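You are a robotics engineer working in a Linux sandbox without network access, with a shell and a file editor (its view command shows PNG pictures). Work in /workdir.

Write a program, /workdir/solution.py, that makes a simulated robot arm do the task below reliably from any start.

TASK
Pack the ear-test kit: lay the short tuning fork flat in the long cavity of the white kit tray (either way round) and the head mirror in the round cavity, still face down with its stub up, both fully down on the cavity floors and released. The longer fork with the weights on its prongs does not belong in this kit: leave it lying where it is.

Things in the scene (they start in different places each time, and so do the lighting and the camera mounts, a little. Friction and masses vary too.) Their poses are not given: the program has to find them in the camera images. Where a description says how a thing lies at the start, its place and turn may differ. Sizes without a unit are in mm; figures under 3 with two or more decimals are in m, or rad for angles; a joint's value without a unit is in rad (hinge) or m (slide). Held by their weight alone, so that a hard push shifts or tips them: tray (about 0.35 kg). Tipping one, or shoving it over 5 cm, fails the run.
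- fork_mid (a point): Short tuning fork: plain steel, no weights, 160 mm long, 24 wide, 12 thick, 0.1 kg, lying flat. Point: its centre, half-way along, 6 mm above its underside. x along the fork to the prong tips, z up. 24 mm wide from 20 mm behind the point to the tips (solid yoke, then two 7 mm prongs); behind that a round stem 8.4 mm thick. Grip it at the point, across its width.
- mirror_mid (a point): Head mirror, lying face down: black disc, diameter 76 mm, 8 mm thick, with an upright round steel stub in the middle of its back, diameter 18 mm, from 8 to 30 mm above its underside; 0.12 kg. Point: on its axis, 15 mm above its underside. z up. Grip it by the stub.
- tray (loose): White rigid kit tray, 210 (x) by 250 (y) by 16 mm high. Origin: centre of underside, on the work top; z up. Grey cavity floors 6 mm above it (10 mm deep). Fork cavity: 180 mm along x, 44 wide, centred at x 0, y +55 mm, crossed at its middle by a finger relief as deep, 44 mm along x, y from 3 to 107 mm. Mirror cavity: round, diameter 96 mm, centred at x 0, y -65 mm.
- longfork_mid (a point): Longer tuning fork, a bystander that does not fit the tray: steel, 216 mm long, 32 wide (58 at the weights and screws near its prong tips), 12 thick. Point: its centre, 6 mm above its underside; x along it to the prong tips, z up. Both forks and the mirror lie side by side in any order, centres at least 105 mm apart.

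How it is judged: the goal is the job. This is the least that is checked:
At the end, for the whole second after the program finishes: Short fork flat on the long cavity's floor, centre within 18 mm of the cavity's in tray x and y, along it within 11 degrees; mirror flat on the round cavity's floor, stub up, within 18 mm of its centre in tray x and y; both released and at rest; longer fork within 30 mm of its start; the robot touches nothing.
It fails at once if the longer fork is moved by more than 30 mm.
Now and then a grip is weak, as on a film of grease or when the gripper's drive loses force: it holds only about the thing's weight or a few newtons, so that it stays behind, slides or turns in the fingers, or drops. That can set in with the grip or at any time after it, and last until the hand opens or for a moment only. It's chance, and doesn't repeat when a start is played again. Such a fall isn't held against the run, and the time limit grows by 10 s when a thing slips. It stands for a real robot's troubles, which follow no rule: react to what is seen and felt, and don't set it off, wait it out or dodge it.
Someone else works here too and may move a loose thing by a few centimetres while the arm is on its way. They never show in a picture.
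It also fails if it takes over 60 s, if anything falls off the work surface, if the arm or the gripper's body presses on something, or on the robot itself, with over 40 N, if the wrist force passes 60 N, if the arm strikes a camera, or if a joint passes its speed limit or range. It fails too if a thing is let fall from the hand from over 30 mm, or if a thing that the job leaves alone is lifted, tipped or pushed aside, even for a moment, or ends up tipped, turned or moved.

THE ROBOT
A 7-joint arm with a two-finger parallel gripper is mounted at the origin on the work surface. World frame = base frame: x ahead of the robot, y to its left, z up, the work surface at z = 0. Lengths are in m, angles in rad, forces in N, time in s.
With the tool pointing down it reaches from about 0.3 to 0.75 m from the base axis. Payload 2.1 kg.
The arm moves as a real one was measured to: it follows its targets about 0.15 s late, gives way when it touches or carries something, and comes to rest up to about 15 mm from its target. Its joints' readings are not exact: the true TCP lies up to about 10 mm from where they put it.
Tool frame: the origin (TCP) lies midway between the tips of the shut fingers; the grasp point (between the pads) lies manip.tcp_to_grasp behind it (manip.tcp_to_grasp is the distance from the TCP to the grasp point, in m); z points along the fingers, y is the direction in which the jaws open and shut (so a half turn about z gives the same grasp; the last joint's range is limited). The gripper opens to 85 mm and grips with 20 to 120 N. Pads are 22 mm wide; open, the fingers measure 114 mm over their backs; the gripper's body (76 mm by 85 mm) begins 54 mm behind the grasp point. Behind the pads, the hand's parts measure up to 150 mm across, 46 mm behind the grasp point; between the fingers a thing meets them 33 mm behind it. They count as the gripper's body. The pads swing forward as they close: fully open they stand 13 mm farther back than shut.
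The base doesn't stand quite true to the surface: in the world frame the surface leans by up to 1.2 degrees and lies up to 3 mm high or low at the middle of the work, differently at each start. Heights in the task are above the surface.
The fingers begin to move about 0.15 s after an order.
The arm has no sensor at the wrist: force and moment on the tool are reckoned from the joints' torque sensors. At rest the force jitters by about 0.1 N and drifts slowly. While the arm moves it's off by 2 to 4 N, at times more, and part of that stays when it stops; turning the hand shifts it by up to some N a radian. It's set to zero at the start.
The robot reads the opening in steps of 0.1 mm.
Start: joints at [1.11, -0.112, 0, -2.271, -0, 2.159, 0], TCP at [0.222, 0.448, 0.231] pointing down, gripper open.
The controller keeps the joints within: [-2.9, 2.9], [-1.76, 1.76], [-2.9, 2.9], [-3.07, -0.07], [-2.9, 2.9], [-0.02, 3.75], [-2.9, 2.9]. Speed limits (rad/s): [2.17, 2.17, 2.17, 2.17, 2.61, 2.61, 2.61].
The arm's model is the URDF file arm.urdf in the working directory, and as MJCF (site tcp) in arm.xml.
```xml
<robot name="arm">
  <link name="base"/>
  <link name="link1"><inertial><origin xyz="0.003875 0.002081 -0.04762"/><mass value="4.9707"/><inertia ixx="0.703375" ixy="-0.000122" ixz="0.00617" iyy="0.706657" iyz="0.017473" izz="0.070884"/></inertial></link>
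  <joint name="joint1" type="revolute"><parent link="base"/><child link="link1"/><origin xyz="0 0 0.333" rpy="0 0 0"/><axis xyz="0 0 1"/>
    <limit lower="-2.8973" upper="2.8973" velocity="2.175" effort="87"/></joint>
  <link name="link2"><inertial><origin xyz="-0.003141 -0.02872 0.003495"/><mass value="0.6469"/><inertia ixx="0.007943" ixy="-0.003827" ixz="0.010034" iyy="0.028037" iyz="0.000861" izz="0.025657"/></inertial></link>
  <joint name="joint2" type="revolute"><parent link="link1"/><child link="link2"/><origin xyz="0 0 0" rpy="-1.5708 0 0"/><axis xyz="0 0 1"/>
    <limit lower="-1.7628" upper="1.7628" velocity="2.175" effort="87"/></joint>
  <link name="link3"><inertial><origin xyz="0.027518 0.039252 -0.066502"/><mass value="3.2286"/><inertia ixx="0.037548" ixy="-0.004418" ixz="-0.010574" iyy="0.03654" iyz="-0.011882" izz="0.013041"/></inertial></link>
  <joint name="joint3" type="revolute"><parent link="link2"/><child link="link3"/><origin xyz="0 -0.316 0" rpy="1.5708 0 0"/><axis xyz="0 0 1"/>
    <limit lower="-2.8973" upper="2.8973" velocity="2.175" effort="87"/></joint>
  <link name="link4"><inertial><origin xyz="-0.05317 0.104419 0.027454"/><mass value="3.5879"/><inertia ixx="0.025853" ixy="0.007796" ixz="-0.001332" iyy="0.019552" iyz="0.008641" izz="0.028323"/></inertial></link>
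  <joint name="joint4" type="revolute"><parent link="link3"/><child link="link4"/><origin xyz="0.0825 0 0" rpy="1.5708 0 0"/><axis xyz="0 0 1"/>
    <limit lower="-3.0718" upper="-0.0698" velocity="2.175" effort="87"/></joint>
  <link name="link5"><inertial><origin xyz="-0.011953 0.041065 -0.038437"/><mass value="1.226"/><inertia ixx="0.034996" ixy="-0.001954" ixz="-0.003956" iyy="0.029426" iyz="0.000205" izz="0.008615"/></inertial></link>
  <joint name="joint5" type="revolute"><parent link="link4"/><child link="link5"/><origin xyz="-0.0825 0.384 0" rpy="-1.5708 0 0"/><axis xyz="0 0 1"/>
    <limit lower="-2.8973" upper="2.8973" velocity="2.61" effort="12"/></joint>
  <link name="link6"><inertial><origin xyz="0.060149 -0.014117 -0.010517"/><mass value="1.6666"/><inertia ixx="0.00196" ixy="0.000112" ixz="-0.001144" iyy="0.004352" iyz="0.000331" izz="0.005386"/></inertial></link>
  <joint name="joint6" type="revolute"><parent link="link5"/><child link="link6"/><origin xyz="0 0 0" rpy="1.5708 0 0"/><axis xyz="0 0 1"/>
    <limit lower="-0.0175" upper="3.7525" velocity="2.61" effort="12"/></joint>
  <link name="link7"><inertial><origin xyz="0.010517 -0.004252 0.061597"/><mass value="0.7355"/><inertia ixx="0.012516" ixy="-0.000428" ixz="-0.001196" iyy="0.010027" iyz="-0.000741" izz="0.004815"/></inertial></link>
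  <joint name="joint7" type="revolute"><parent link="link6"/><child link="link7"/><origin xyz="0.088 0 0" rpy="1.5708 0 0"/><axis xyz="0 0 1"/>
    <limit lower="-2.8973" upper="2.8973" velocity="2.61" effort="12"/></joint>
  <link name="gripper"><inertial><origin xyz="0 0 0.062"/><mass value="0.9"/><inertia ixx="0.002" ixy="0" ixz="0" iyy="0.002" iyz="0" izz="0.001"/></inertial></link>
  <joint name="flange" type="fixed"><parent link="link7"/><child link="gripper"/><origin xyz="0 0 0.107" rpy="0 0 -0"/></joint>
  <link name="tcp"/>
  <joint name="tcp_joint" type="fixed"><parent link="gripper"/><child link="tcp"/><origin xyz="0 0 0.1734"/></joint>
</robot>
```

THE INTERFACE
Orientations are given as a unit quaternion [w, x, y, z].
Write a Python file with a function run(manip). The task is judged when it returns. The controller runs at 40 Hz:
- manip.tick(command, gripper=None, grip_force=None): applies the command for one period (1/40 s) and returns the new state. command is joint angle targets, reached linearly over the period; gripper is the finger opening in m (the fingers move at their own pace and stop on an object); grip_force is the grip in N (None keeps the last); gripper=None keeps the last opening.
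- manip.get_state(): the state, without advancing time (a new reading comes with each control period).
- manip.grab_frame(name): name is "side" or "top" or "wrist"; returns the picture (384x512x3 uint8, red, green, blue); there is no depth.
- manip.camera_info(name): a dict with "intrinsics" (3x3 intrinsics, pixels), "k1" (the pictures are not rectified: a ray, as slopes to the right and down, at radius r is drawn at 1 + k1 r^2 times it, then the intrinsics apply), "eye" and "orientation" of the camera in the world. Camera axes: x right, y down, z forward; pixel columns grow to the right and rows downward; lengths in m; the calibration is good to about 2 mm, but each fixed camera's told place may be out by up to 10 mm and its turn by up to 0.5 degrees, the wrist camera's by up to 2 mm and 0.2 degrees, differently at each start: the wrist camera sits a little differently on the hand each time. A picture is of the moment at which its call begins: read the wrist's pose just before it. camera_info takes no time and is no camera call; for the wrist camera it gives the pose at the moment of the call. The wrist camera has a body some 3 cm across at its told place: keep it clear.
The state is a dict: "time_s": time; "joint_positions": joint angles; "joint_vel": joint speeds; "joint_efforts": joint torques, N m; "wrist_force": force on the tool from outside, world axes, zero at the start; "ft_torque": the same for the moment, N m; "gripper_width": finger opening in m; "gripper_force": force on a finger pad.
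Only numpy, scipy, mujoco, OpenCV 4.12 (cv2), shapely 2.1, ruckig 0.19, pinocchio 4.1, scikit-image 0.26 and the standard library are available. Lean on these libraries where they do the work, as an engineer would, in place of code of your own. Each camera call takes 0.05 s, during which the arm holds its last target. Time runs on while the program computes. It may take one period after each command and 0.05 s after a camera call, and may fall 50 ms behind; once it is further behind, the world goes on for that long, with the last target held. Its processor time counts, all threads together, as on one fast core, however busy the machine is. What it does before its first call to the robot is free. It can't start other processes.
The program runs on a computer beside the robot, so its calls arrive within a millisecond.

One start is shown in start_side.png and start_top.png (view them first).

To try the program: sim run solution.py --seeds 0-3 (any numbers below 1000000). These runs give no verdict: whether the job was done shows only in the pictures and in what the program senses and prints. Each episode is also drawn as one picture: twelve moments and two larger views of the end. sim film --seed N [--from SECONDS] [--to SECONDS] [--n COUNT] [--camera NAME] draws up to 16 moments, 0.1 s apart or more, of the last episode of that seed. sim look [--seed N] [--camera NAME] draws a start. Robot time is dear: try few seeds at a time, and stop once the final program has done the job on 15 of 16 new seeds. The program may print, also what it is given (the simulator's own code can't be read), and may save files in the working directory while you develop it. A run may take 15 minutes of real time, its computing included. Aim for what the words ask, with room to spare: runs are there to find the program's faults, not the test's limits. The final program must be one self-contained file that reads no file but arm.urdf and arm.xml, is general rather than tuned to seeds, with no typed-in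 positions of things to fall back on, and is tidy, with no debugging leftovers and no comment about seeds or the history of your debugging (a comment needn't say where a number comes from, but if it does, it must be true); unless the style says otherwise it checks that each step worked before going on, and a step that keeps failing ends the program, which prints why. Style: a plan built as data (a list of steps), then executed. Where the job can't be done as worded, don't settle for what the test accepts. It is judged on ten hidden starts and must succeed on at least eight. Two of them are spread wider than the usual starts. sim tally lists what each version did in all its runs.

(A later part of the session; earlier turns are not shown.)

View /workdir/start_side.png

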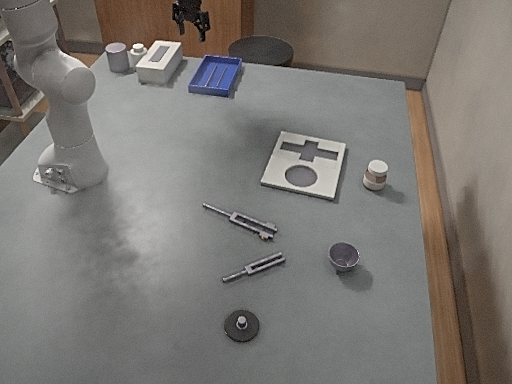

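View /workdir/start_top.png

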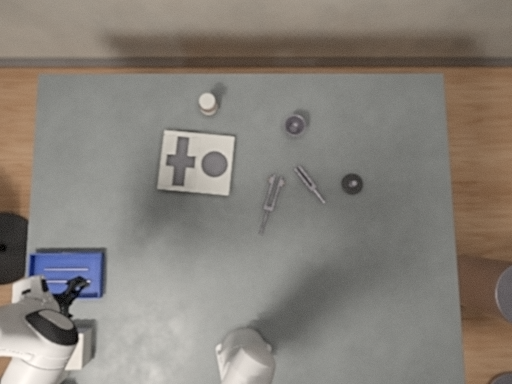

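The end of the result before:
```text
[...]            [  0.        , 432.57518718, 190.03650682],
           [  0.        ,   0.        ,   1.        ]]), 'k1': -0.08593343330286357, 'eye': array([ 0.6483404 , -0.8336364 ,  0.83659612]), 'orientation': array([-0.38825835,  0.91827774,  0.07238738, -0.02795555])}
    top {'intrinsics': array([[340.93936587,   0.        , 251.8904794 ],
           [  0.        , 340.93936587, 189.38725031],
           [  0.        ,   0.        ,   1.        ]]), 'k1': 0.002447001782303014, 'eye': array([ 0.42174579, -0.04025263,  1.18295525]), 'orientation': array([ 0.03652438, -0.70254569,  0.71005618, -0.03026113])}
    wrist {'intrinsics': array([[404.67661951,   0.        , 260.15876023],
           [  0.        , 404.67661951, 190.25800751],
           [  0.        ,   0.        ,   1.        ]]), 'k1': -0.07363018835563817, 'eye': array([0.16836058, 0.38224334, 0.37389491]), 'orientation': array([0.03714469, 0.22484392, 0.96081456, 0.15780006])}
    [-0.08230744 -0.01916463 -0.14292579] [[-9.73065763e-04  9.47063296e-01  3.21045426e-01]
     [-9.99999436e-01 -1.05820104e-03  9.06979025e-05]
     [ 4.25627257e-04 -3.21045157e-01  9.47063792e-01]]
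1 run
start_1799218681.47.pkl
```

```bash
cd /workdir; cat > dev/probe1.py <<'E'
import numpy as np, pickle, mujoco, time
from scipy.spatial.transform import Rotation as Rot
m=mujoco.MjModel.from_xml_path('arm.xml'); d=mujoco.MjData(m)
def fk(q):
    d.qpos[:]=q; mujoco.mj_kinematics(m,d); mujoco.mj_comPos(m,d)
    return d.site_xpos[0].copy(), d.site_xmat[0].reshape(3,3).copy()
def down(y): return np.array([[np.cos(y),np.sin(y),0],[np.sin(y),-np.cos(y),0],[0,0,-1]])
def ik(p,y,q):
    q=q.copy(); J=np.zeros((6,7))
    for _ in range(8):
        pp,R=fk(q); e=np.r_[p-pp,Rot.from_matrix(down(y)@R.T).as_rotvec()]
        mujoco.mj_jacSite(m,d,J[:3],J[3:],0)
        k=[0,1,3,4,5,6]; q[k]+=np.linalg.solve(J[:,k],e)
    return q
def run(manip):
    log=[]; pics=[]; S=dict(s=manip.get_state()); S['q']=S['s']['joint_positions'].copy(); S['q'][2]=0
    p,R=fk(S['q']); S['x']=np.r_[p,1.11]
    def tick(x,**k):
        S['q']=ik(x[:3],x[3],S['q']); S['x']=x; S['s']=manip.tick(S['q'],**k); log.append((x.copy(),S['q'].copy(),S['s']))
    def move(x,T,hold=0.7,**k):
        x=np.array(x,float); a=S['x'].copy(); n=int(T*40)
        for i in range(1,n+1):
            u=i/n; tick(a+(x-a)*u**3*(10-15*u+6*u*u),**k)
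        for i in range(int(hold*40)): tick(x)
        p,R=fk(S['s']['joint_positions']); print(x.round(3),'err',((p-x[:3])*1e3).round(1),np.degrees(Rot.from_matrix(R@down(x[3]).T).as_rotvec()).round(2),S['s']['wrist_force'].round(1),S['s']['gripper_width'])
    def pic(n,c='wrist'):
        pics.append((n,manip.camera_info(c),manip.get_state(),manip.grab_frame(c)))
    i=manip.camera_info('top'); Rc=Rot.from_quat(i['orientation'],scalar_first=True).as_matrix()
    def bp(u,v):
        r=Rc@np.linalg.solve(i['intrinsics'],[u,v,1]); return (i['eye']+r*(0.01-i['eye'][2])/r[2])[:2]
    F,M,L,T=bp(323,191),bp(273,170),bp(354,158),bp(203,181); print(F,M,L,T)
    move([*T,0.2,0],2); pic('tray')
    move([*L,0.15,0],2); pic('long')
    move([*F,0.15,-1.7],1.5); pic('fork15')
    move([*F,0.08,-1.7],0.8,gripper=0.05); pic('fork8')
    move([*M,0.12,0],1.5,gripper=0.085); pic('mirror12')
    move([*M,0.06,0],0.8,gripper=0.045); pic('mirror6')
    move([0.42,-0.1,0.06,0],1); move([0.42,-0.1,0.03,0],0.6)
    f0=S['s']['wrist_force'].copy(); x=S['x'].copy()
    for k in range(160):
        x=x-[0,0,0.0005,0]; tick(x)
        if S['s']['wrist_force'][2]-f0[2]>14: break
    move(x,0.1); pic('touch'); move([0.42,-0.1,0.03,0],0.6)
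    pickle.dump((log,pics),open('data/probe1.pkl','wb'))
E
sim run dev/probe1.py --seeds 0; python - <<'E'
import pickle,cv2,numpy as np
log,pics=pickle.load(open('/workdir/data/probe1.pkl','rb'))
ims=[cv2.resize(p[3][...,::-1],None,fx=1.3,fy=1.3,interpolation=cv2.INTER_CUBIC) for p in pics[:6]]
cv2.imwrite('/tmp/w.png',np.vstack([np.hstack(ims[:3]),np.hstack(ims[3:6])]))
import importlib.util; print(importlib.util.find_spec('matplotlib'))
E
```

View /tmp/w.png

```text
seed 0: ran (21.25 s)
  peaks (forces smoothed over 0.04 s; joint_speed as a share of its limit): {'wrist_N': 12.79, 'joint_speed': 0.81}
  printed:
    [ 0.52465906 -0.27551616] [ 0.59976946 -0.10441185] [ 0.63862618 -0.38650859] [0.56405938 0.13886502]
    [0.564 0.139 0.2   0.   ] err [-0.6 -0.6 -1.4] [ 0.04 -0.79  0.75] [ 2.2 -2.3 -2.5] 0.085344
    [ 0.639 -0.387  0.15   0.   ] err [-1.4  0.9 -0.2] [-0.88 -0.34 -0.86] [ 2.1 -3.7 -1.2] 0.085344
    [ 0.525 -0.276  0.15  -1.7  ] err [-1.5 -0.1 -3.5] [0.81 1.43 0.71] [ 0.6 -9.5 -1.4] 0.085344
    [ 0.525 -0.276  0.08  -1.7  ] err [-5.1  1.9 -2.5] [0.67 1.14 0.7 ] [-1.5 -9.5 -0.6] 0.049951999999999996
    [ 0.6   -0.104  0.12   0.   ] err [ 1.8  1.4 -2.9] [ 0.15 -0.87 -0.93] [ 2.4 -3.6 -2.2] 0.085008
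    [ 0.6   -0.104  0.06   0.   ] err [-4.7  2.6 -1.5] [ 0.54  1.02 -0.95] [ 3.8 -2.7 -0.5] 0.045024
    [ 0.42 -0.1   0.06  0.  ] err [-1.8  2.4 -2.2] [ 0.3   1.37 -0.86] [ 3.  -4.  -1.1] 0.045024
    [ 0.42 -0.1   0.03  0.  ] err [-4.6  3.  -0.3] [ 0.2   1.01 -0.85] [ 4.  -2.5 -1.1] 0.045024
    [ 0.42  -0.1   -0.004  0.   ] err [-6.4  3.3  6. ] [ 0.18  1.   -0.85] [-3.9 -1.4 10.7] 0.045024
    [ 0.42 -0.1   0.03  0.  ] err [ 4.3  0.8 -4.4] [-0.13 -0.44 -0.85] [ 4.4 -2.2 -0. ] 0.045024
seed 0 drawn, picture: /workdir/pics/film_2_0.png
1 run
None
```

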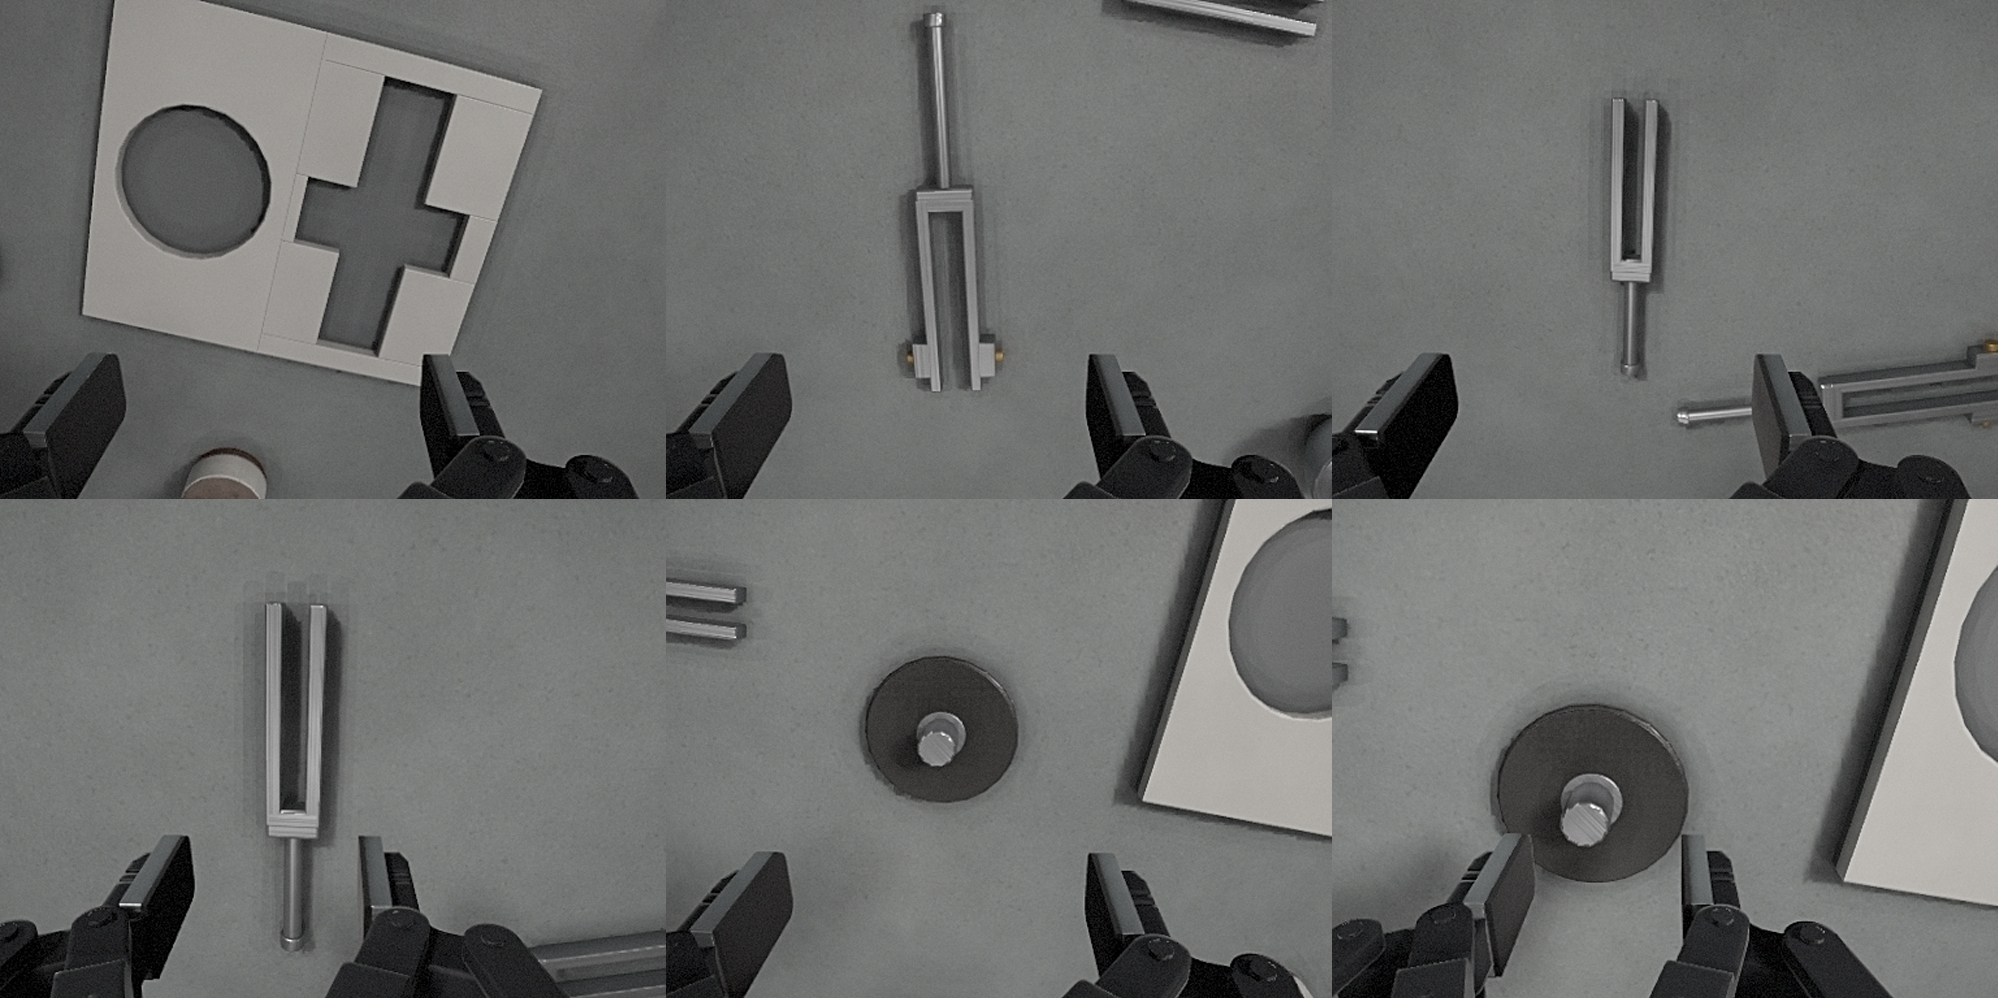

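```bash
cd /workdir; cat > dev/an1.py <<'E'
import pickle,cv2,numpy as np,sys
sys.path.insert(0,'dev'); from probe1 import *
log,pics=pickle.load(open('data/probe1.pkl','rb'))
np.set_printoptions(suppress=True,linewidth=200)
for x,q,s in log[-150::2]:
    p,R=fk(s['joint_positions']); print(round(s['time_s'],2),(x[:3]*1e3).round(1),((p-x[:3])*1e3).round(1),s['wrist_force'].round(1),((s['joint_positions']-q)*1e3).round(1))
def ortho(pc,c,yaw,z,half=0.13,res=0.0003):
    i=pc[1]; Rc=Rot.from_quat(i['orientation'],scalar_first=True).as_matrix()
    g=np.arange(-half,half,res); X,Y=np.meshgrid(g,-g[abs(g)<0.05])
    P=np.stack([c[0]+X*np.cos(yaw)-Y*np.sin(yaw),c[1]+X*np.sin(yaw)+Y*np.cos(yaw),X*0+z],-1)
    r=(P-i['eye'])@Rc; n=r[...,:2]/r[...,2:]; n*=1+i['k1']*(n**2).sum(-1,keepdims=True); K=i['intrinsics']
    im=cv2.remap(pc[3],(n[...,0]*K[0,0]+K[0,2]).astype('f'),(n[...,1]*K[0,0]+K[1,2]).astype('f'),cv2.INTER_CUBIC)[...,::-1].copy()
    for k in range(-12,13): u=int((half+k*0.01)/res); cv2.line(im,(u,0),(u,20 if k%5==0 else 10),(0,0,255))
    for k in range(-4,5): u=int((0.05+k*0.01)/res); cv2.line(im,(0,u),(10,u),(0,0,255))
    return im
a=[ortho(pics[1],(0.6386,-0.3865),0,0.012),ortho(pics[2],(0.5247,-0.2755),-1.7,0.012),ortho(pics[3],(0.5247,-0.2755),-1.7,0.012),ortho(pics[4],(0.5998,-0.1044),0,0.008)]
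cv2.imwrite('/tmp/o.png',np.vstack(a))
E
python dev/an1.py
```

View /tmp/o.png

```text
16.18 [ 420.  -100.    28.5] [-4.6  3.   1.2] [ 3.8 -2.6 -1.2] [  8.3  -8.8  -3.8  -1.1   0.  -25.6  19.4]
16.23 [ 420.  -100.    27.5] [-4.6  3.   2.2] [ 3.9 -2.6 -1.3] [  8.3 -11.8  -3.8  -1.3   0.  -28.4  19.4]
16.27 [ 420.  -100.    26.5] [-4.6  3.   3.2] [ 3.8 -2.6 -1.1] [  8.3 -14.9  -3.8  -1.6   0.  -31.2  19.4]
16.32 [ 420.  -100.    25.5] [-4.7  3.   4.2] [ 3.6 -2.7 -0.9] [  8.3 -17.9  -3.8  -1.8   0.  -34.   19.4]
16.38 [ 420.  -100.    24.5] [-4.7  3.   5. ] [ 3.4 -2.7 -0.9] [  8.3 -20.5  -3.8  -2.1   0.  -36.7  19.4]
16.43 [ 420.  -100.    23.5] [-4.8  3.   5.6] [ 3.6 -2.6 -1.3] [  8.3 -22.5  -3.8  -2.4   0.  -38.6  19.4]
16.48 [ 420.  -100.    22.5] [-4.9  3.   5.9] [ 4.9 -2.3 -0.9] [  8.3 -23.6  -3.8  -2.6   0.  -39.7  19.4]
16.52 [ 420.  -100.    21.5] [-5.1  3.   6. ] [ 4.5 -3.  -1.1] [  8.3 -24.   -3.8  -2.9   0.  -40.   19.4]
16.57 [ 420.  -100.    20.5] [-5.2  3.1  5.9] [ 4.7 -2.8 -0.8] [  8.3 -24.   -3.8  -3.2   0.  -39.9  19.4]
16.62 [ 420.  -100.    19.5] [-5.3  3.1  5.7] [ 3.4 -2.3 -0.8] [  8.3 -23.6  -3.8  -3.5   0.  -39.4  19.4]
16.68 [ 420.  -100.    18.5] [-5.5  3.1  5.5] [ 3.5 -2.5 -0.8] [  8.3 -23.2  -3.8  -3.8   0.  -38.9  19.4]
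16.73 [ 420.  -100.    17.5] [-5.6  3.1  5.3] [ 3.2 -2.3 -1.2] [  8.3 -22.9  -3.8  -4.2   0.  -38.3  19.4]
16.77 [ 420.  -100.    16.5] [-5.6  3.2  5.2] [ 3.5 -2.7 -1.3] [  8.3 -22.8  -3.8  -4.5   0.  -37.8  19.4]
16.82 [ 420.  -100.    15.5] [-5.7  3.2  5.2] [ 3.9 -2.9 -1.2] [  8.3 -22.8  -3.8  -4.8   0.  -37.4  19.4]
16.88 [ 420.  -100.    14.5] [-5.8  3.2  5.2] [ 4.2 -3.3 -0.2] [  8.3 -23.   -3.8  -5.2   0.  -37.1  19.4]
16.93 [ 420.  -100.    13.5] [-5.8  3.2  5.2] [ 4.5 -4.1 -0.5] [  8.3 -23.3  -3.8  -5.5   0.  -36.9  19.4]
16.98 [ 420.  -100.    12.5] [-5.9  3.2  5.3] [ 3.5 -4.3 -0.6] [  8.3 -23.7  -3.8  -5.9   0.  -36.8  19.4]
17.02 [ 420.  -100.    11.5] [-5.9  3.2  5.3] [ 3.6 -4.1  0.5] [  8.3 -24.1  -3.8  -6.3   0.  -36.7  19.4]
17.07 [ 420.  -100.    10.5] [-6.   3.2  5.4] [ 4.1 -2.9  1.2] [  8.3 -24.4  -3.8  -6.7   0.  -36.6  19.4]
17.12 [ 420.  -100.     9.5] [-6.1  3.2  5.5] [ 3.6 -3.6  1.1] [  8.3 -24.8  -3.8  -7.1   0.  -36.4  19.4]
17.18 [ 420.  -100.     8.5] [-6.2  3.3  5.5] [ 3.3 -3.5  0.4] [  8.3 -25.1  -3.8  -7.5   0.  -36.2  19.4]
17.23 [ 420.  -100.     7.5] [-6.2  3.3  5.5] [ 3.3 -3.8  0.3] [  8.3 -25.4  -3.8  -7.9   0.  -36.   19.4]
17.27 [ 420.  -100.     6.5] [-6.3  3.3  5.5] [ 3.9 -4.2 -0.1] [  8.3 -25.6  -3.8  -8.3   0.  -35.8  19.4]
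17.32 [ 420.  -100.     5.5] [-6.4  3.3  5.5] [ 3.4 -4.1 -0.4] [  8.3 -25.9  -3.8  -8.8   0.  -35.5  19.4]
17.38 [ 420.  -100.     4.5] [-6.5  3.3  5.6] [ 3.5 -4.7 -0.2] [  8.3 -26.1  -3.8  -9.2   0.  -35.3  19.4]
17.43 [ 420.  -100.     3.5] [-6.6  3.3  5.6] [ 3.3 -4.9 -0.1] [  8.3 -26.3  -3.8  -9.5   0.  -35.2  19.4]
17.48 [ 420.  -100.     2.5] [-6.6  3.3  5.6] [ 2.6 -5.7 -0.7] [  8.3 -26.5  -3.8  -9.7   0.  -35.1  19.4]
17.52 [ 420.  -100.     1.5] [-6.6  3.3  5.6] [ 2.4 -5.8 -1.3] [  8.3 -26.6  -3.8  -9.8   0.  -35.1  19.4]
17.57 [ 420.  -100.     0.5] [-6.6  3.3  5.7] [ 2.4 -5.3 -2. ] [  8.3 -26.7  -3.8  -9.8   0.  -35.1  19.4]
17.62 [ 420.  -100.    -0.5] [-6.6  3.3  5.7] [ 1.8 -4.8 -2.4] [  8.3 -26.8  -3.8  -9.9   0.  -35.1  19.4]
17.68 [ 420.  -100.    -1.5] [-6.6  3.3  5.7] [ 1.8 -4.9 -2. ] [  8.3 -26.8  -3.8  -9.9   0.  -35.1  19.4]
17.73 [ 420.  -100.    -2.5] [-6.5  3.3  5.7] [ 1.9 -3.3 -1.7] [  8.3 -26.9  -3.8  -9.9   0.  -35.2  19.4]
17.77 [ 420.  -100.    -3.5] [-6.5  3.3  5.7] [ 1.8 -2.8 -1.2] [  8.3 -26.9  -3.8  -9.9   0.  -35.2  19.4]
17.82 [ 420. -100.   -4.] [-6.4  3.3  6. ] [-4.8 -1.2  9.1] [  8.3 -27.5  -3.8  -9.9   0.  -35.3  19.4]
17.88 [ 420. -100.   -4.] [-6.4  3.3  6. ] [-4.4 -1.3 10.4] [  8.3 -27.5  -3.8 -10.    0.  -35.3  19.4]
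17.93 [ 420. -100.   -4.] [-6.4  3.3  6. ] [-4.2 -1.3 10.6] [  8.3 -27.5  -3.8 -10.    0.  -35.3  19.4]
17.98 [ 420. -100.   -4.] [-6.4  3.3  6. ] [-4.1 -1.3 10.1] [  8.3 -27.5  -3.8 -10.    0.  -35.3  19.4]
18.02 [ 420. -100.   -4.] [-6.4  3.3  6. ] [-3.7 -1.3 10.9] [  8.3 -27.5  -3.8 -10.    0.  -35.3  19.4]
18.07 [ 420. -100.   -4.] [-6.4  3.3  6. ] [-3.7 -1.2 10.8] [  8.3 -27.5  -3.8 -10.    0.  -35.3  19.4]
18.12 [ 420. -100.   -4.] [-6.4  3.3  6. ] [-3.7 -1.1 10.5] [  8.3 -27.5  -3.8 -10.    0.  -35.3  19.4]
18.18 [ 420. -100.   -4.] [-6.4  3.3  6. ] [-3.6 -1.1 10.5] [  8.3 -27.5  -3.8 -10.    0.  -35.3  19.4]
18.23 [ 420. -100.   -4.] [-6.4  3.3  6. ] [-3.8 -1.4 10.5] [  8.3 -27.5  -3.8 -10.    0.  -35.3  19.4]
18.27 [ 420. -100.   -4.] [-6.4  3.3  6. ] [-3.9 -1.2 10.4] [  8.3 -27.5  -3.8 -10.    0.  -35.3  19.4]
18.32 [ 420. -100.   -4.] [-6.4  3.3  6. ] [-3.7 -1.4 10.5] [  8.3 -27.5  -3.8 -10.    0.  -35.3  19.4]
18.38 [ 420. -100.   -4.] [-6.4  3.3  6. ] [-3.9 -1.2 10.5] [  8.3 -27.5  -3.8 -10.    0.  -35.3  19.4]
18.43 [ 420. -100.   -4.] [-6.4  3.3  6. ] [-3.8 -1.3 10.6] [  8.3 -27.5  -3.8 -10.    0.  -35.3  19.4]
18.48 [ 420. -100.   -4.] [-6.4  3.3  6. ] [-3.7 -1.4 10.6] [  8.3 -27.5  -3.8 -10.    0.  -35.3  19.4]
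18.52 [ 420. -100.   -4.] [-6.4  3.3  6. ] [-3.8 -1.4 10.7] [  8.3 -27.5  -3.8 -10.    0.  -35.3  19.4]
18.57 [ 420. -100.   -4.] [-6.4  3.3  6. ] [-3.8 -1.4 10.7] [  8.3 -27.5  -3.8 -10.    0.  -35.3  19.4]
18.68 [ 420. -100.   -4.] [-6.4  3.3  6. ] [-3.7 -1.3 10.6] [  8.3 -27.4  -3.8 -10.    0.  -35.2  19.4]
18.73 [ 420.  -100.    -3.5] [-6.4  3.3  5.4] [-3.8 -1.3 10.5] [  8.3 -25.7  -3.8  -9.7   0.  -33.8  19.4]
18.77 [ 420.  -100.    -1.8] [-6.4  3.3  3.8] [-3.8 -1.4 10.4] [  8.3 -20.5  -3.8  -8.8   0.  -29.4  19.4]
18.82 [ 420.  -100.     1.2] [-6.4  3.3  0.8] [-3.7 -1.4 10.5] [  8.3 -11.   -3.8  -7.4   0.  -21.4  19.4]
18.88 [ 420.  -100.     5.4] [-6.4  3.3 -3.4] [-3.8 -1.4 10.4] [  8.3   2.3  -3.8  -5.5   0.  -10.   19.4]
18.93 [ 420.  -100.    10.4] [-6.3  3.3 -8.3] [-2.9 -1.6  6.5] [ 8.3 17.9 -3.8 -3.4  0.   3.6 19.4]
18.98 [ 420.  -100.    15.6] [ -6.2   3.2 -13.5] [ 0.3 -2.6 -0.2] [ 8.3 34.2 -3.8 -1.4  0.  18.2 19.4]
19.02 [ 420.  -100.    20.6] [ -4.8   2.9 -17.7] [ 2.6 -3.  -1.7] [ 8.3 49.4 -3.8  2.4  0.  32.1 19.4]
19.07 [ 420.  -100.    24.8] [ -2.    2.3 -20. ] [ 3.  -3.8 -2.1] [ 8.3 60.1 -3.8  7.   0.  43.9 19.4]
19.12 [ 420.  -100.    27.8] [  1.2   1.5 -20. ] [ 2.9 -2.6 -1.4] [ 8.3 64.  -3.8 10.4  0.  52.2 19.4]
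19.18 [ 420.  -100.    29.5] [  3.9   0.9 -17.8] [ 2.1 -1.4 -2.2] [ 8.3 60.6 -3.8 12.   0.  54.3 19.4]
19.23 [ 420. -100.   30.] [  5.4   0.6 -14.3] [ 4.  -2.1 -1.3] [ 8.3 51.5 -3.8 12.1  0.  48.9 19.4]
19.27 [ 420. -100.   30.] [  6.3   0.4 -10.4] [ 3.8 -2.8 -1.8] [ 8.3 40.6 -3.8 12.2  0.  39.9 19.4]
19.32 [ 420. -100.   30.] [ 6.8  0.2 -7. ] [ 2.2 -3.7 -1.5] [ 8.3 31.2 -3.8 12.1  0.  31.3 19.4]
19.38 [ 420. -100.   30.] [ 6.9  0.2 -4.7] [ 2.  -4.1 -2.8] [ 8.3 24.4 -3.8 11.8  0.  24.9 19.4]
19.43 [ 420. -100.   30.] [ 6.6  0.3 -3.6] [ 2.9 -3.7 -1.9] [ 8.3 20.5 -3.8 11.   0.  21.4 19.4]
19.48 [ 420. -100.   30.] [ 6.1  0.4 -3.5] [ 3.3 -3.4 -1.6] [ 8.3 19.2 -3.8  9.9  0.  20.3 19.4]
19.52 [ 420. -100.   30.] [ 5.5  0.6 -3.8] [ 3.8 -3.4 -1.5] [ 8.3 19.2 -3.8  8.8  0.  20.3 19.4]
19.57 [ 420. -100.   30.] [ 4.8  0.7 -4.1] [ 4.8 -2.4 -0.7] [ 8.3 19.2 -3.8  7.7  0.  20.3 19.4]
19.62 [ 420. -100.   30.] [ 4.4  0.8 -4.3] [ 4.8 -2.2 -0.6] [ 8.3 19.2 -3.8  7.1  0.  20.3 19.4]
19.68 [ 420. -100.   30.] [ 4.3  0.8 -4.4] [ 4.5 -2.2 -0.3] [ 8.3 19.1 -3.8  6.9  0.  20.3 19.4]
19.73 [ 420. -100.   30.] [ 4.3  0.8 -4.4] [ 4.7 -2.2 -0. ] [ 8.3 19.2 -3.8  6.9  0.  20.3 19.4]
19.77 [ 420. -100.   30.] [ 4.3  0.8 -4.4] [ 4.5 -2.1 -0.1] [ 8.3 19.2 -3.8  6.9  0.  20.3 19.4]
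19.82 [ 420. -100.   30.] [ 4.3  0.8 -4.4] [ 4.5 -2.2 -0.2] [ 8.3 19.1 -3.8  6.9  0.  20.3 19.3]
19.88 [ 420. -100.   30.] [ 4.3  0.8 -4.4] [ 4.4 -2.2 -0.1] [ 8.3 19.2 -3.8  6.9  0.  20.3 19.3]
19.93 [ 420. -100.   30.] [ 4.3  0.8 -4.4] [ 4.6 -2.2 -0. ] [ 8.3 19.2 -3.8  6.9  0.  20.3 19.3]
```

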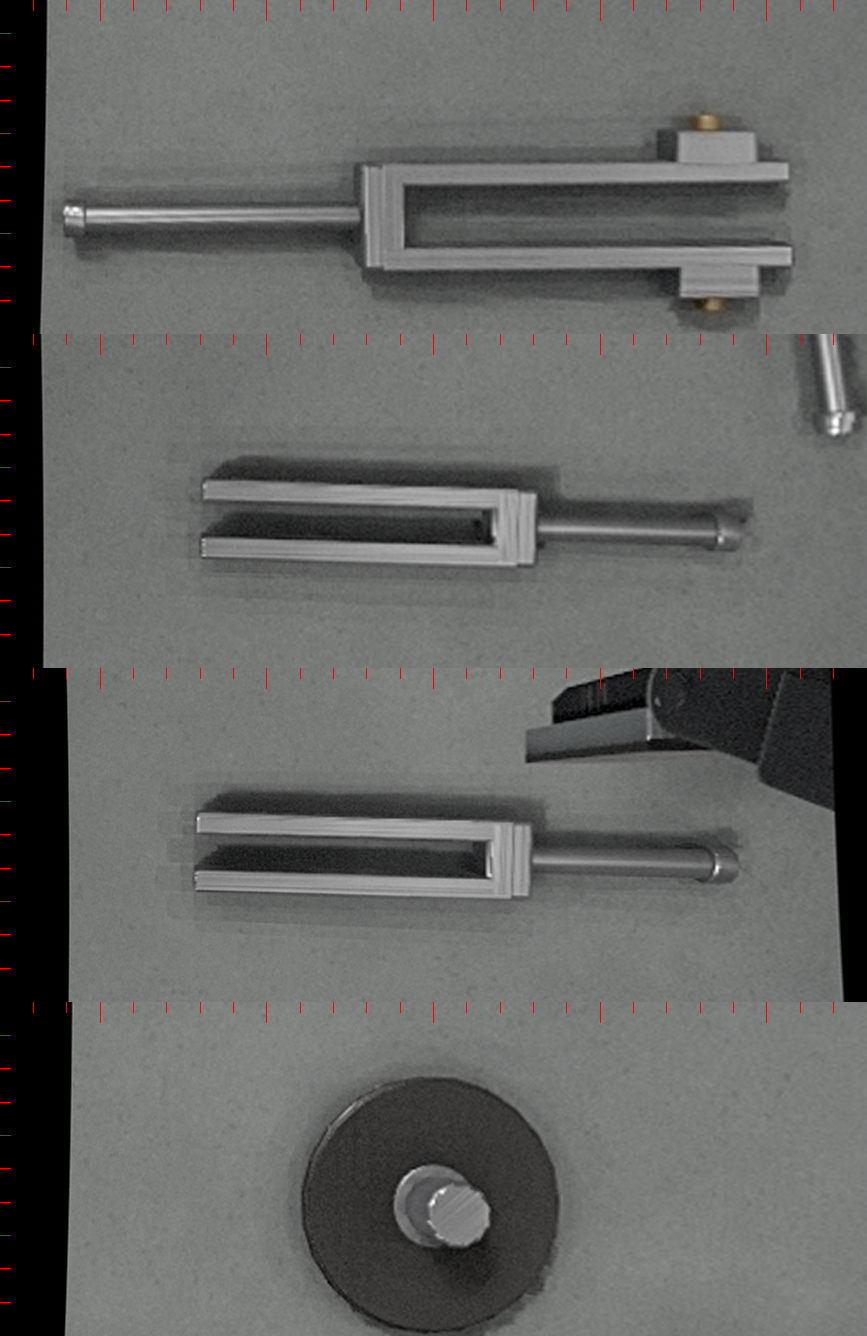

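```bash
cd /workdir; cat > dev/surro.py <<'E'
import pickle,numpy as np,mujoco
class Plant:
    def __init__(s,P,q0):
        s.m=mujoco.MjModel.from_xml_path('/workdir/arm.xml'); s.m.opt.gravity[:]=0; s.m.opt.timestep=0.0025
        s.m.dof_frictionloss[:]=P['fr']; s.m.dof_solimp[:,:2]=0.9999; s.m.dof_solref[:,0]=0.005; s.P=P
        s.d=mujoco.MjData(s.m); s.d.qpos[:]=q0; s.last=q0.copy(); s.J=np.zeros((6,7)); s.buf=[q0.copy()]*P['delay']
    def tick(s,q):
        P=s.P; m,d=s.m,s.d
        mujoco.mj_forward(m,d); mujoco.mj_jacSite(m,d,s.J[:3],s.J[3:],0); J=s.J
        K=J.T@(P['kx'][:,None]*J)+np.diag(P['kq']); D=J.T@(P['dx'][:,None]*J)+np.diag(P['dq'])
        for k in range(10):
            s.buf.append(s.last+(q-s.last)*(k+1)/10); t=s.buf.pop(0)
            d.qfrc_applied[:]=K@(t-d.qpos)-D@d.qvel+P['b']; mujoco.mj_step(m,d)
        s.last=q.copy(); return d.qpos.copy()
def unpack(v,delay=4):
    e=np.exp(v)
    return dict(kq=np.array([40,30,50,25,35,25,10.])*e[0],dq=np.array([4,6,5,5,3,2,1.])*e[5:12],kx=np.r_[[400*e[1]]*3,[15*e[2]]*3],dx=np.r_[[37*e[3]]*3,[2*e[4]]*3],fr=np.array([1,1.3,1,1.2,.8,.5,.5])*e[12:19],b=np.zeros(7),delay=delay)
if __name__=='__main__':
    from scipy.optimize import least_squares
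    np.set_printoptions(suppress=True,linewidth=200,precision=3)
    log,_=pickle.load(open('data/probe1.pkl','rb')); log=[l for l in log if l[2]['time_s']<17.7]
    T=np.array([l[2]['time_s'] for l in log]); Q=np.array([l[2]['joint_positions'] for l in log]); n=np.round(np.diff(np.r_[T[0]-.025,T])*40).astype(int)
    def res(v,delay):
        p=Plant(unpack(v,delay),Q[0]); o=[]
        for l,k in zip(log,n):
            for _ in range(k-1): p.tick(p.last)
            o.append(p.tick(l[1]))
        return np.r_[(np.array(o)-Q).ravel(),v*0.01]
    for delay in (0,8):
        print(delay,np.std(res(np.zeros(19),delay)))
        r=least_squares(res,np.zeros(19),args=(delay,),diff_step=None,x_scale=1,max_nfev=12,jac=lambda v,dl:(lambda r0:np.array([(res(v+0.03*e,dl)-r0)/0.03 for e in np.eye(19)]).T)(res(v,dl)))
        print(r.fun[:-19].reshape(-1,7).std(0)*1e3,unpack(r.x)); np.save(f'data/fit{delay}.npy',r.x)
E
time python dev/surro.py
```

```text
0 0.01884464630682047
[2.594 5.458 2.481 7.512 0.009 5.527 7.843] {'kq': array([21.784, 16.338, 27.23 , 13.615, 19.061, 13.615,  5.446]), 'dq': array([4.535, 4.35 , 2.957, 3.221, 2.031, 1.666, 0.837]), 'kx': array([311.311, 311.311, 311.311,   0.412,   0.412,   0.412]), 'dx': array([36.864, 36.864, 36.864,  0.287,  0.287,  0.287]), 'fr': array([0.596, 0.682, 0.576, 0.238, 1.059, 0.559, 0.096]), 'b': array([0., 0., 0., 0., 0., 0., 0.]), 'delay': 4}
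8 0.01465824859584559
[2.171 4.519 2.106 6.495 0.043 4.854 6.198] {'kq': array([31.011, 23.258, 38.763, 19.382, 27.134, 19.382,  7.753]), 'dq': array([5.867, 4.702, 3.027, 4.716, 2.74 , 2.02 , 1.063]), 'kx': array([329.522, 329.522, 329.522,   1.422,   1.422,   1.422]), 'dx': array([29.856, 29.856, 29.856,  0.53 ,  0.53 ,  0.53 ]), 'fr': array([0.782, 0.916, 0.731, 0.334, 1.206, 0.734, 0.148]), 'b': array([0., 0., 0., 0., 0., 0., 0.]), 'delay': 4}

real	0m38.312s
user	0m44.993s
sys	0m0.112s
```

```bash
cd /workdir; cat > dev/surro2.py <<'E'
import pickle,numpy as np,mujoco
class Plant:
    def __init__(s,v,q0):
        e=np.exp(v); s.m=mujoco.MjModel.from_xml_path('/workdir/arm.xml'); s.m.opt.gravity[:]=0; s.m.opt.timestep=0.0025
        s.kq=np.array([40,30,50,25,35,25,10.])*e[:7]*2; s.dq=s.kq*0.12*e[7:14]
        s.m.dof_frictionloss[:]=s.kq*np.array([8,17,4,7,15,20,19])*1e-3*e[14:21]; s.m.dof_solimp[:,:2]=0.9999; s.m.dof_solref[:,0]=0.005
        s.m.dof_damping[:]=s.dq; s.tau=0.02*e[21]; s.kx=np.r_[[100*e[22]]*3,0,0,0]
        s.d=mujoco.MjData(s.m); s.d.qpos[:]=q0; s.last=q0.copy(); s.f=q0.copy(); s.J=np.zeros((6,7))
    def tick(s,q):
        m,d=s.m,s.d; a=1-np.exp(-0.0025/s.tau)
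        mujoco.mj_forward(m,d); mujoco.mj_jacSite(m,d,s.J[:3],s.J[3:],0); J=s.J
        K=J.T@(s.kx[:,None]*J)+np.diag(s.kq)
        for k in range(10):
            s.f+=a*(s.last+(q-s.last)*(k+1)/10-s.f)
            d.qfrc_applied[:]=K@(s.f-d.qpos); mujoco.mj_step(m,d)
        s.last=q.copy(); return d.qpos.copy()
if __name__=='__main__':
    from scipy.optimize import least_squares
    np.set_printoptions(suppress=True,linewidth=200,precision=3)
    log,_=pickle.load(open('data/probe1.pkl','rb')); log=[l for l in log if l[2]['time_s']<17.7]
    T=np.array([l[2]['time_s'] for l in log]); Q=np.array([l[2]['joint_positions'] for l in log]); n=np.round(np.diff(np.r_[T[0]-.025,T])*40).astype(int); print(np.bincount(n))
    def res(v):
        p=Plant(v,Q[0]); o=[]
        for l,k in zip(log,n):
            for _ in range(k-1): p.tick(p.last)
            o.append(p.tick(l[1]))
        return np.r_[(np.array(o)-Q).ravel(),v*0.005]
    N=23
    r=least_squares(res,np.zeros(N),max_nfev=25,jac=lambda v:(lambda r0:np.array([(res(v+0.03*e)-r0)/0.03 for e in np.eye(N)]).T)(res(v)))
    p=Plant(r.x,Q[0]); print(r.fun[:-N].reshape(-1,7).std(0)*1e3,p.kq,p.dq/p.kq,p.m.dof_frictionloss/p.kq*1e3,p.tau,p.kx); np.save('data/fitb.npy',r.x)
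    R=r.fun[:-N].reshape(-1,7)
    for i in range(0,330,5): print(round(T[i],2),((Q[i]-log[i][1])*1e3).round(0),(log[i][2]['joint_vel']).round(2),(R[i]*1e3).round(0))
E
time python dev/surro2.py
```

```text
[  0 689   0   6]
[1.202 2.672 1.766 4.56  0.024 3.255 9.805] [52.481 83.149 82.716  7.822 79.552 71.862 11.017] [0.141 0.109 0.109 0.527 0.058 0.086 0.1  ] [20.775 20.112 15.059 60.817 20.496 26.426 17.506] 0.0938459762874851 [454.408 454.408 454.408   0.      0.      0.   ]
0.02 [ 0.  1.  0.  1.  0. -2. -0.] [-0.  0. -0.  0. -0.  0. -0.] [-0. -0. -0. -0. -0.  0.  0.]
0.15 [ 3.  2. -0.  3.  0. -2. -1.] [-0. -0.  0. -0.  0.  0.  0.] [ 0.  0.  0.  0.  0.  0. -0.]
0.28 [18.  7. -0.  9.  0. -4. -5.] [-0.02  0.   -0.   -0.01 -0.    0.   -0.  ] [ 0.  0.  0.  1.  0.  0. -0.]
0.4 [ 43.  18.  -2.  22.   0.  -8. -12.] [-0.14  0.   -0.03 -0.03 -0.    0.    0.  ] [ 4. -0.  2.  3. -0. -0.  0.]
0.52 [ 70.  31.  -6.  36.   0. -15. -23.] [-0.3   0.   -0.05 -0.06 -0.   -0.    0.  ] [ 3. -0.  5.  3. -0. -0.  0.]
0.65 [ 97.  40. -13.  45.   0. -23. -37.] [-0.48 -0.04 -0.05 -0.1  -0.   -0.    0.  ] [ 1. -1.  5.  0. -0. -0.  2.]
0.78 [121.  35. -19.  42.   0. -31. -50.] [-0.64 -0.07 -0.05 -0.11 -0.   -0.    0.03] [-2. -2.  3.  1. -0. -0. 10.]
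0.9 [138.  15. -25.  25.   0. -40. -62.] [-0.77 -0.03 -0.04 -0.07 -0.    0.01  0.07] [-2. -2.  2.  5. -0.  0. 19.]
1.02 [144. -16. -29.  -4.   0. -40. -72.] [-0.86  0.   -0.03 -0.02  0.    0.08  0.1 ] [-0. -2.  2.  7. -0.  2. 25.]
1.15 [138. -57. -31. -46.   0. -29. -83.] [-0.87  0.08 -0.01  0.03 -0.    0.14  0.15] [ 1. -3.  1.  7. -0.  2. 30.]
1.27 [123. -89. -32. -84.   0. -12. -90.] [-0.79  0.28 -0.    0.25 -0.    0.1   0.21] [ 0. -4.  0.  6. -0.  0. 32.]
1.4 [ 104.  -98.  -32. -102.    0.    1.  -91.] [-0.66  0.43  0.    0.42 -0.    0.03  0.25] [-1. -4.  0.  6. -0. -1. 30.]
1.52 [  83.  -90.  -32. -100.    0.   10.  -86.] [-0.52  0.47 -0.    0.48  0.   -0.    0.27] [-0. -4.  0.  6. -0. -1. 27.]
1.65 [ 63. -70. -32. -85.   0.  17. -74.] [-0.37  0.41  0.    0.44  0.    0.    0.25] [-0. -4.  0.  3. -0. -1. 22.]
1.78 [ 44. -47. -30. -63.   0.  22. -58.] [-0.24  0.3   0.02  0.33 -0.   -0.    0.21] [ 0. -6. -1. -0. -0. -1. 16.]
1.9 [ 28. -26. -26. -40.   0.  24. -40.] [-0.13  0.17  0.03  0.19 -0.    0.    0.15] [ 0. -7. -0. -3. -0. -1. 10.]
2.02 [ 19. -12. -22. -25.   0.  24. -26.] [-0.04  0.06  0.03  0.07  0.    0.    0.09] [ 1. -7.  1. -4. -0. -1.  4.]
2.15 [ 18. -10. -19. -21.   0.  24. -18.] [-0.   -0.    0.02  0.01 -0.    0.    0.05] [ 2. -7.  2. -4. -0. -1. -1.]
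2.28 [ 18.  -9. -18. -20.   0.  24. -14.] [-0.    0.    0.01  0.   -0.   -0.    0.01] [ 2. -7.  2. -4. -0. -1. -4.]
2.4 [ 18.  -9. -18. -20.   0.  24. -14.] [-0.  0.  0.  0. -0. -0.  0.] [ 0. -7.  2. -4. -0. -1. -4.]
2.52 [ 18.  -9. -18. -20.   0.  24. -13.] [-0.  0.  0. -0.  0. -0. -0.] [-1. -7.  2. -4. -0. -1. -4.]
2.65 [ 18.  -9. -18. -20.   0.  24. -13.] [-0. -0.  0.  0. -0. -0. -0.] [-1. -7.  2. -4. -0. -1. -4.]
2.82 [ 18.  -9. -18. -20.   0.  24. -13.] [ 0.  0.  0. -0.  0. -0.  0.] [-1. -7.  2. -4. -0. -1. -4.]
2.95 [ 25.  -9. -18. -18.   0.  23.  -6.] [-0.01 -0.   -0.    0.   -0.   -0.   -0.  ] [-1. -7.  2. -4. -0. -1. -4.]
3.08 [ 43.  -7. -18. -13.   0.  19.  17.] [-0.08 -0.    0.   -0.    0.    0.    0.  ] [-1. -7.  2. -4. -0. -1. -4.]
3.2 [ 67.  -6. -18.  -5.   0.  12.  56.] [-0.22  0.01  0.   -0.    0.    0.   -0.11] [-1. -7.  2. -4. -0. -1. -2.]
3.32 [ 90.  -9. -18.  -3.   0.   4.  89.] [-0.41  0.02 -0.   -0.02 -0.   -0.   -0.35] [-2. -7.  2. -4. -0. -1.  5.]
3.45 [109. -20. -19. -13.   0.  -2. 113.] [-0.57  0.05 -0.02  0.    0.    0.   -0.54] [-2. -7.  1. -3. -0. -1. 11.]
3.58 [123. -43. -22. -42.   0.  -4. 129.] [-0.69  0.09 -0.03  0.02 -0.    0.   -0.68] [-3. -5. -2. -2. -0. -1. 18.]
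3.7 [130. -75. -26. -83.   0.   1. 135.] [-0.76  0.21 -0.02  0.21  0.   -0.   -0.77] [-2. -2. -3.  3. -0. -1. 25.]
3.82 [ 127. -106.  -28. -127.    0.   17.  132.] [-0.78  0.38 -0.01  0.42  0.    0.   -0.78] [-1. -0. -4. 10. -0. -1. 29.]
3.95 [ 115. -131.  -29. -170.    0.   43.  121.] [-0.74  0.53 -0.01  0.62  0.    0.   -0.74] [ 0. -1. -3. 10. -0. -1. 31.]
4.08 [  99. -145.  -29. -205.    0.   80.  104.] [-0.64  0.63 -0.    0.78  0.    0.   -0.65] [-0. -2. -3.  6. -0. -1. 31.]
4.2 [  80. -147.  -29. -226.    0.  110.   84.] [-0.52  0.67 -0.    0.9   0.   -0.2  -0.53] [-1. -2. -3.  0. -0. -2. 29.]
4.32 [  62. -138.  -28. -223.    0.  117.   64.] [-0.38  0.64  0.    0.94  0.   -0.31 -0.4 ] [-1. -2. -3. -3. -0. -2. 25.]
4.45 [  45. -117.  -27. -195.    0.  108.   47.] [-0.27  0.55  0.02  0.84 -0.   -0.32 -0.27] [ 1. -3. -3. -4. -0. -2. 20.]
4.58 [  30.  -85.  -24. -147.    0.   88.   32.] [-0.16  0.42  0.03  0.66  0.   -0.27 -0.16] [ 2. -4. -1. -5. -0. -2. 14.]
4.7 [ 18. -51. -20. -94.   0.  64.  22.] [-0.07  0.26  0.03  0.41 -0.   -0.19 -0.07] [ 2. -3.  0. -5. -0. -1.  9.]
4.82 [ 14. -29. -18. -57.   0.  46.  18.] [-0.    0.11  0.01  0.18  0.   -0.1  -0.01] [ 1. -1.  0. -4. -0. -1.  4.]
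4.95 [ 14. -22. -16. -43.   0.  37.  18.] [-0.    0.02  0.01  0.06  0.   -0.05 -0.  ] [ 1. -0.  0. -0. -0. -1.  1.]
5.08 [ 14. -21. -15. -40.   0.  33.  18.] [-0.    0.    0.    0.01 -0.   -0.02  0.  ] [ 1. -0.  1.  2. -0. -2.  0.]
5.2 [ 14. -21. -15. -39.   0.  31.  18.] [ 0.  0. -0.  0.  0. -0.  0.] [ 1. -0.  0.  3. -0. -3. -0.]
5.32 [ 14. -21. -15. -39.   0.  31.  18.] [ 0.  0. -0. -0.  0.  0. -0.] [ 1.  1.  0.  3. -0. -3. -0.]
5.45 [ 14. -21. -15. -39.   0.  31.  18.] [ 0. -0. -0. -0.  0.  0. -0.] [ 1.  1.  0.  3. -0. -3. -0.]
5.62 [ 14. -17. -15. -33.   0.  29.   9.] [ 0. -0.  0.  0.  0.  0.  0.] [ 1.  1.  0.  4. -0. -3. -0.]
5.75 [ 12.   2. -15.   0.   0.  15. -44.] [-0.  0. -0. -0.  0. -0. -0.] [ 1.  1.  0.  4. -0. -2. -0.]
5.88 [   9.   44.  -15.   69.    0.  -14. -143.] [ 0.   -0.    0.01 -0.04  0.   -0.    0.4 ] [ 1.  1.  1.  4. -0. -2. -4.]
6.0 [   4.   99.  -13.  154.    0.  -55. -245.] [-0.   -0.11  0.03 -0.26 -0.   -0.    0.94] [ 1. -3.  1. -3. -0. -2. -3.]
6.12 [  -4.  141.   -7.  219.    0.  -97. -335.] [ 0.   -0.35  0.06 -0.57  0.    0.11  1.45] [ 1. -7. -0. -9. -0. -0. -1.]
6.25 [ -11.  158.   -1.  248.    0. -119. -396.] [ 0.04 -0.54  0.03 -0.84 -0.    0.24  1.86] [ -0. -10.  -1.  -8.  -0.   5.  -1.]
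6.38 [ -13.  155.    1.  243.    0. -124. -418.] [ 0.07 -0.61  0.01 -0.97  0.    0.3   2.08] [ -2. -11.  -2.  -5.  -0.   5.  -2.]
6.5 [ -12.  138.    2.  214.    0. -117. -397.] [ 0.08 -0.6   0.   -0.95 -0.    0.32  2.1 ] [-1. -8. -1. -4. -0.  4. -2.]
6.62 [ -10.  112.    2.  170.    0. -101. -335.] [ 0.07 -0.53  0.   -0.82 -0.    0.29  1.87] [-0. -3. -1. -3. -0.  5. -4.]
6.75 [  -8.   82.    2.  121.    0.  -82. -245.] [ 0.05 -0.41 -0.   -0.62 -0.    0.23  1.47] [-0.  0. -1.  1. -0.  6. -5.]
6.88 [  -6.   52.    2.   76.    0.  -64. -147.] [ 0.03 -0.27  0.   -0.4   0.    0.16  0.96] [-2.  0. -1.  6. -0.  5. -5.]
7.0 [ -4.  29.   2.  42.   0. -48. -68.] [ 0.   -0.13  0.   -0.19  0.    0.1   0.47] [-3. -2. -1.  6. -0.  5. -4.]
7.12 [ -4.  20.   2.  28.   0. -39. -31.] [ 0.   -0.02  0.   -0.05  0.    0.05  0.16] [-2. -2. -1.  4. -0.  5. -2.]
7.25 [ -4.  20.   2.  26.   0. -36. -19.] [-0.    0.   -0.   -0.01 -0.    0.01  0.05] [-2. -2. -1.  2. -0.  6. -2.]
7.38 [ -4.  20.   2.  26.   0. -35. -16.] [-0.   -0.    0.   -0.   -0.    0.    0.02] [-2. -2. -1.  2. -0.  6. -3.]
7.5 [ -4.  20.   2.  26.   0. -35. -14.] [ 0.   -0.    0.    0.   -0.   -0.    0.01] [-2. -2. -1.  2. -0.  6. -3.]
7.62 [ -4.  20.   2.  26.   0. -35. -14.] [-0.  0.  0. -0.  0.  0.  0.] [-2. -2. -1.  2. -0.  6. -4.]
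7.8 [ -4.  19.   2.  26.   0. -35. -14.] [-0. -0. -0. -0.  0. -0.  0.] [-2. -2. -1.  2. -0.  6. -4.]
7.92 [ -4.  12.   2.  29.   0. -46. -14.] [ 0.    0.    0.   -0.01  0.    0.01 -0.  ] [-2. -2. -1.  2. -0.  7. -4.]
8.05 [ -4. -10.   2.  33.   0. -70. -14.] [-0.   -0.   -0.   -0.1  -0.    0.11  0.  ] [-2. -2. -1.  2. -0.  9. -4.]
8.18 [ -4. -38.   2.  23.   0. -90. -14.] [ 0.    0.09 -0.   -0.18 -0.    0.27 -0.  ] [-2. -3. -1.  1. -0. 10. -4.]
8.3 [ -4. -48.   2.  10.   0. -86. -14.] [-0.    0.26  0.   -0.13  0.    0.38  0.  ] [-2. -4. -1.  0. -0.  7. -4.]

real	0m45.608s
user	0m51.807s
sys	0m0.134s
```

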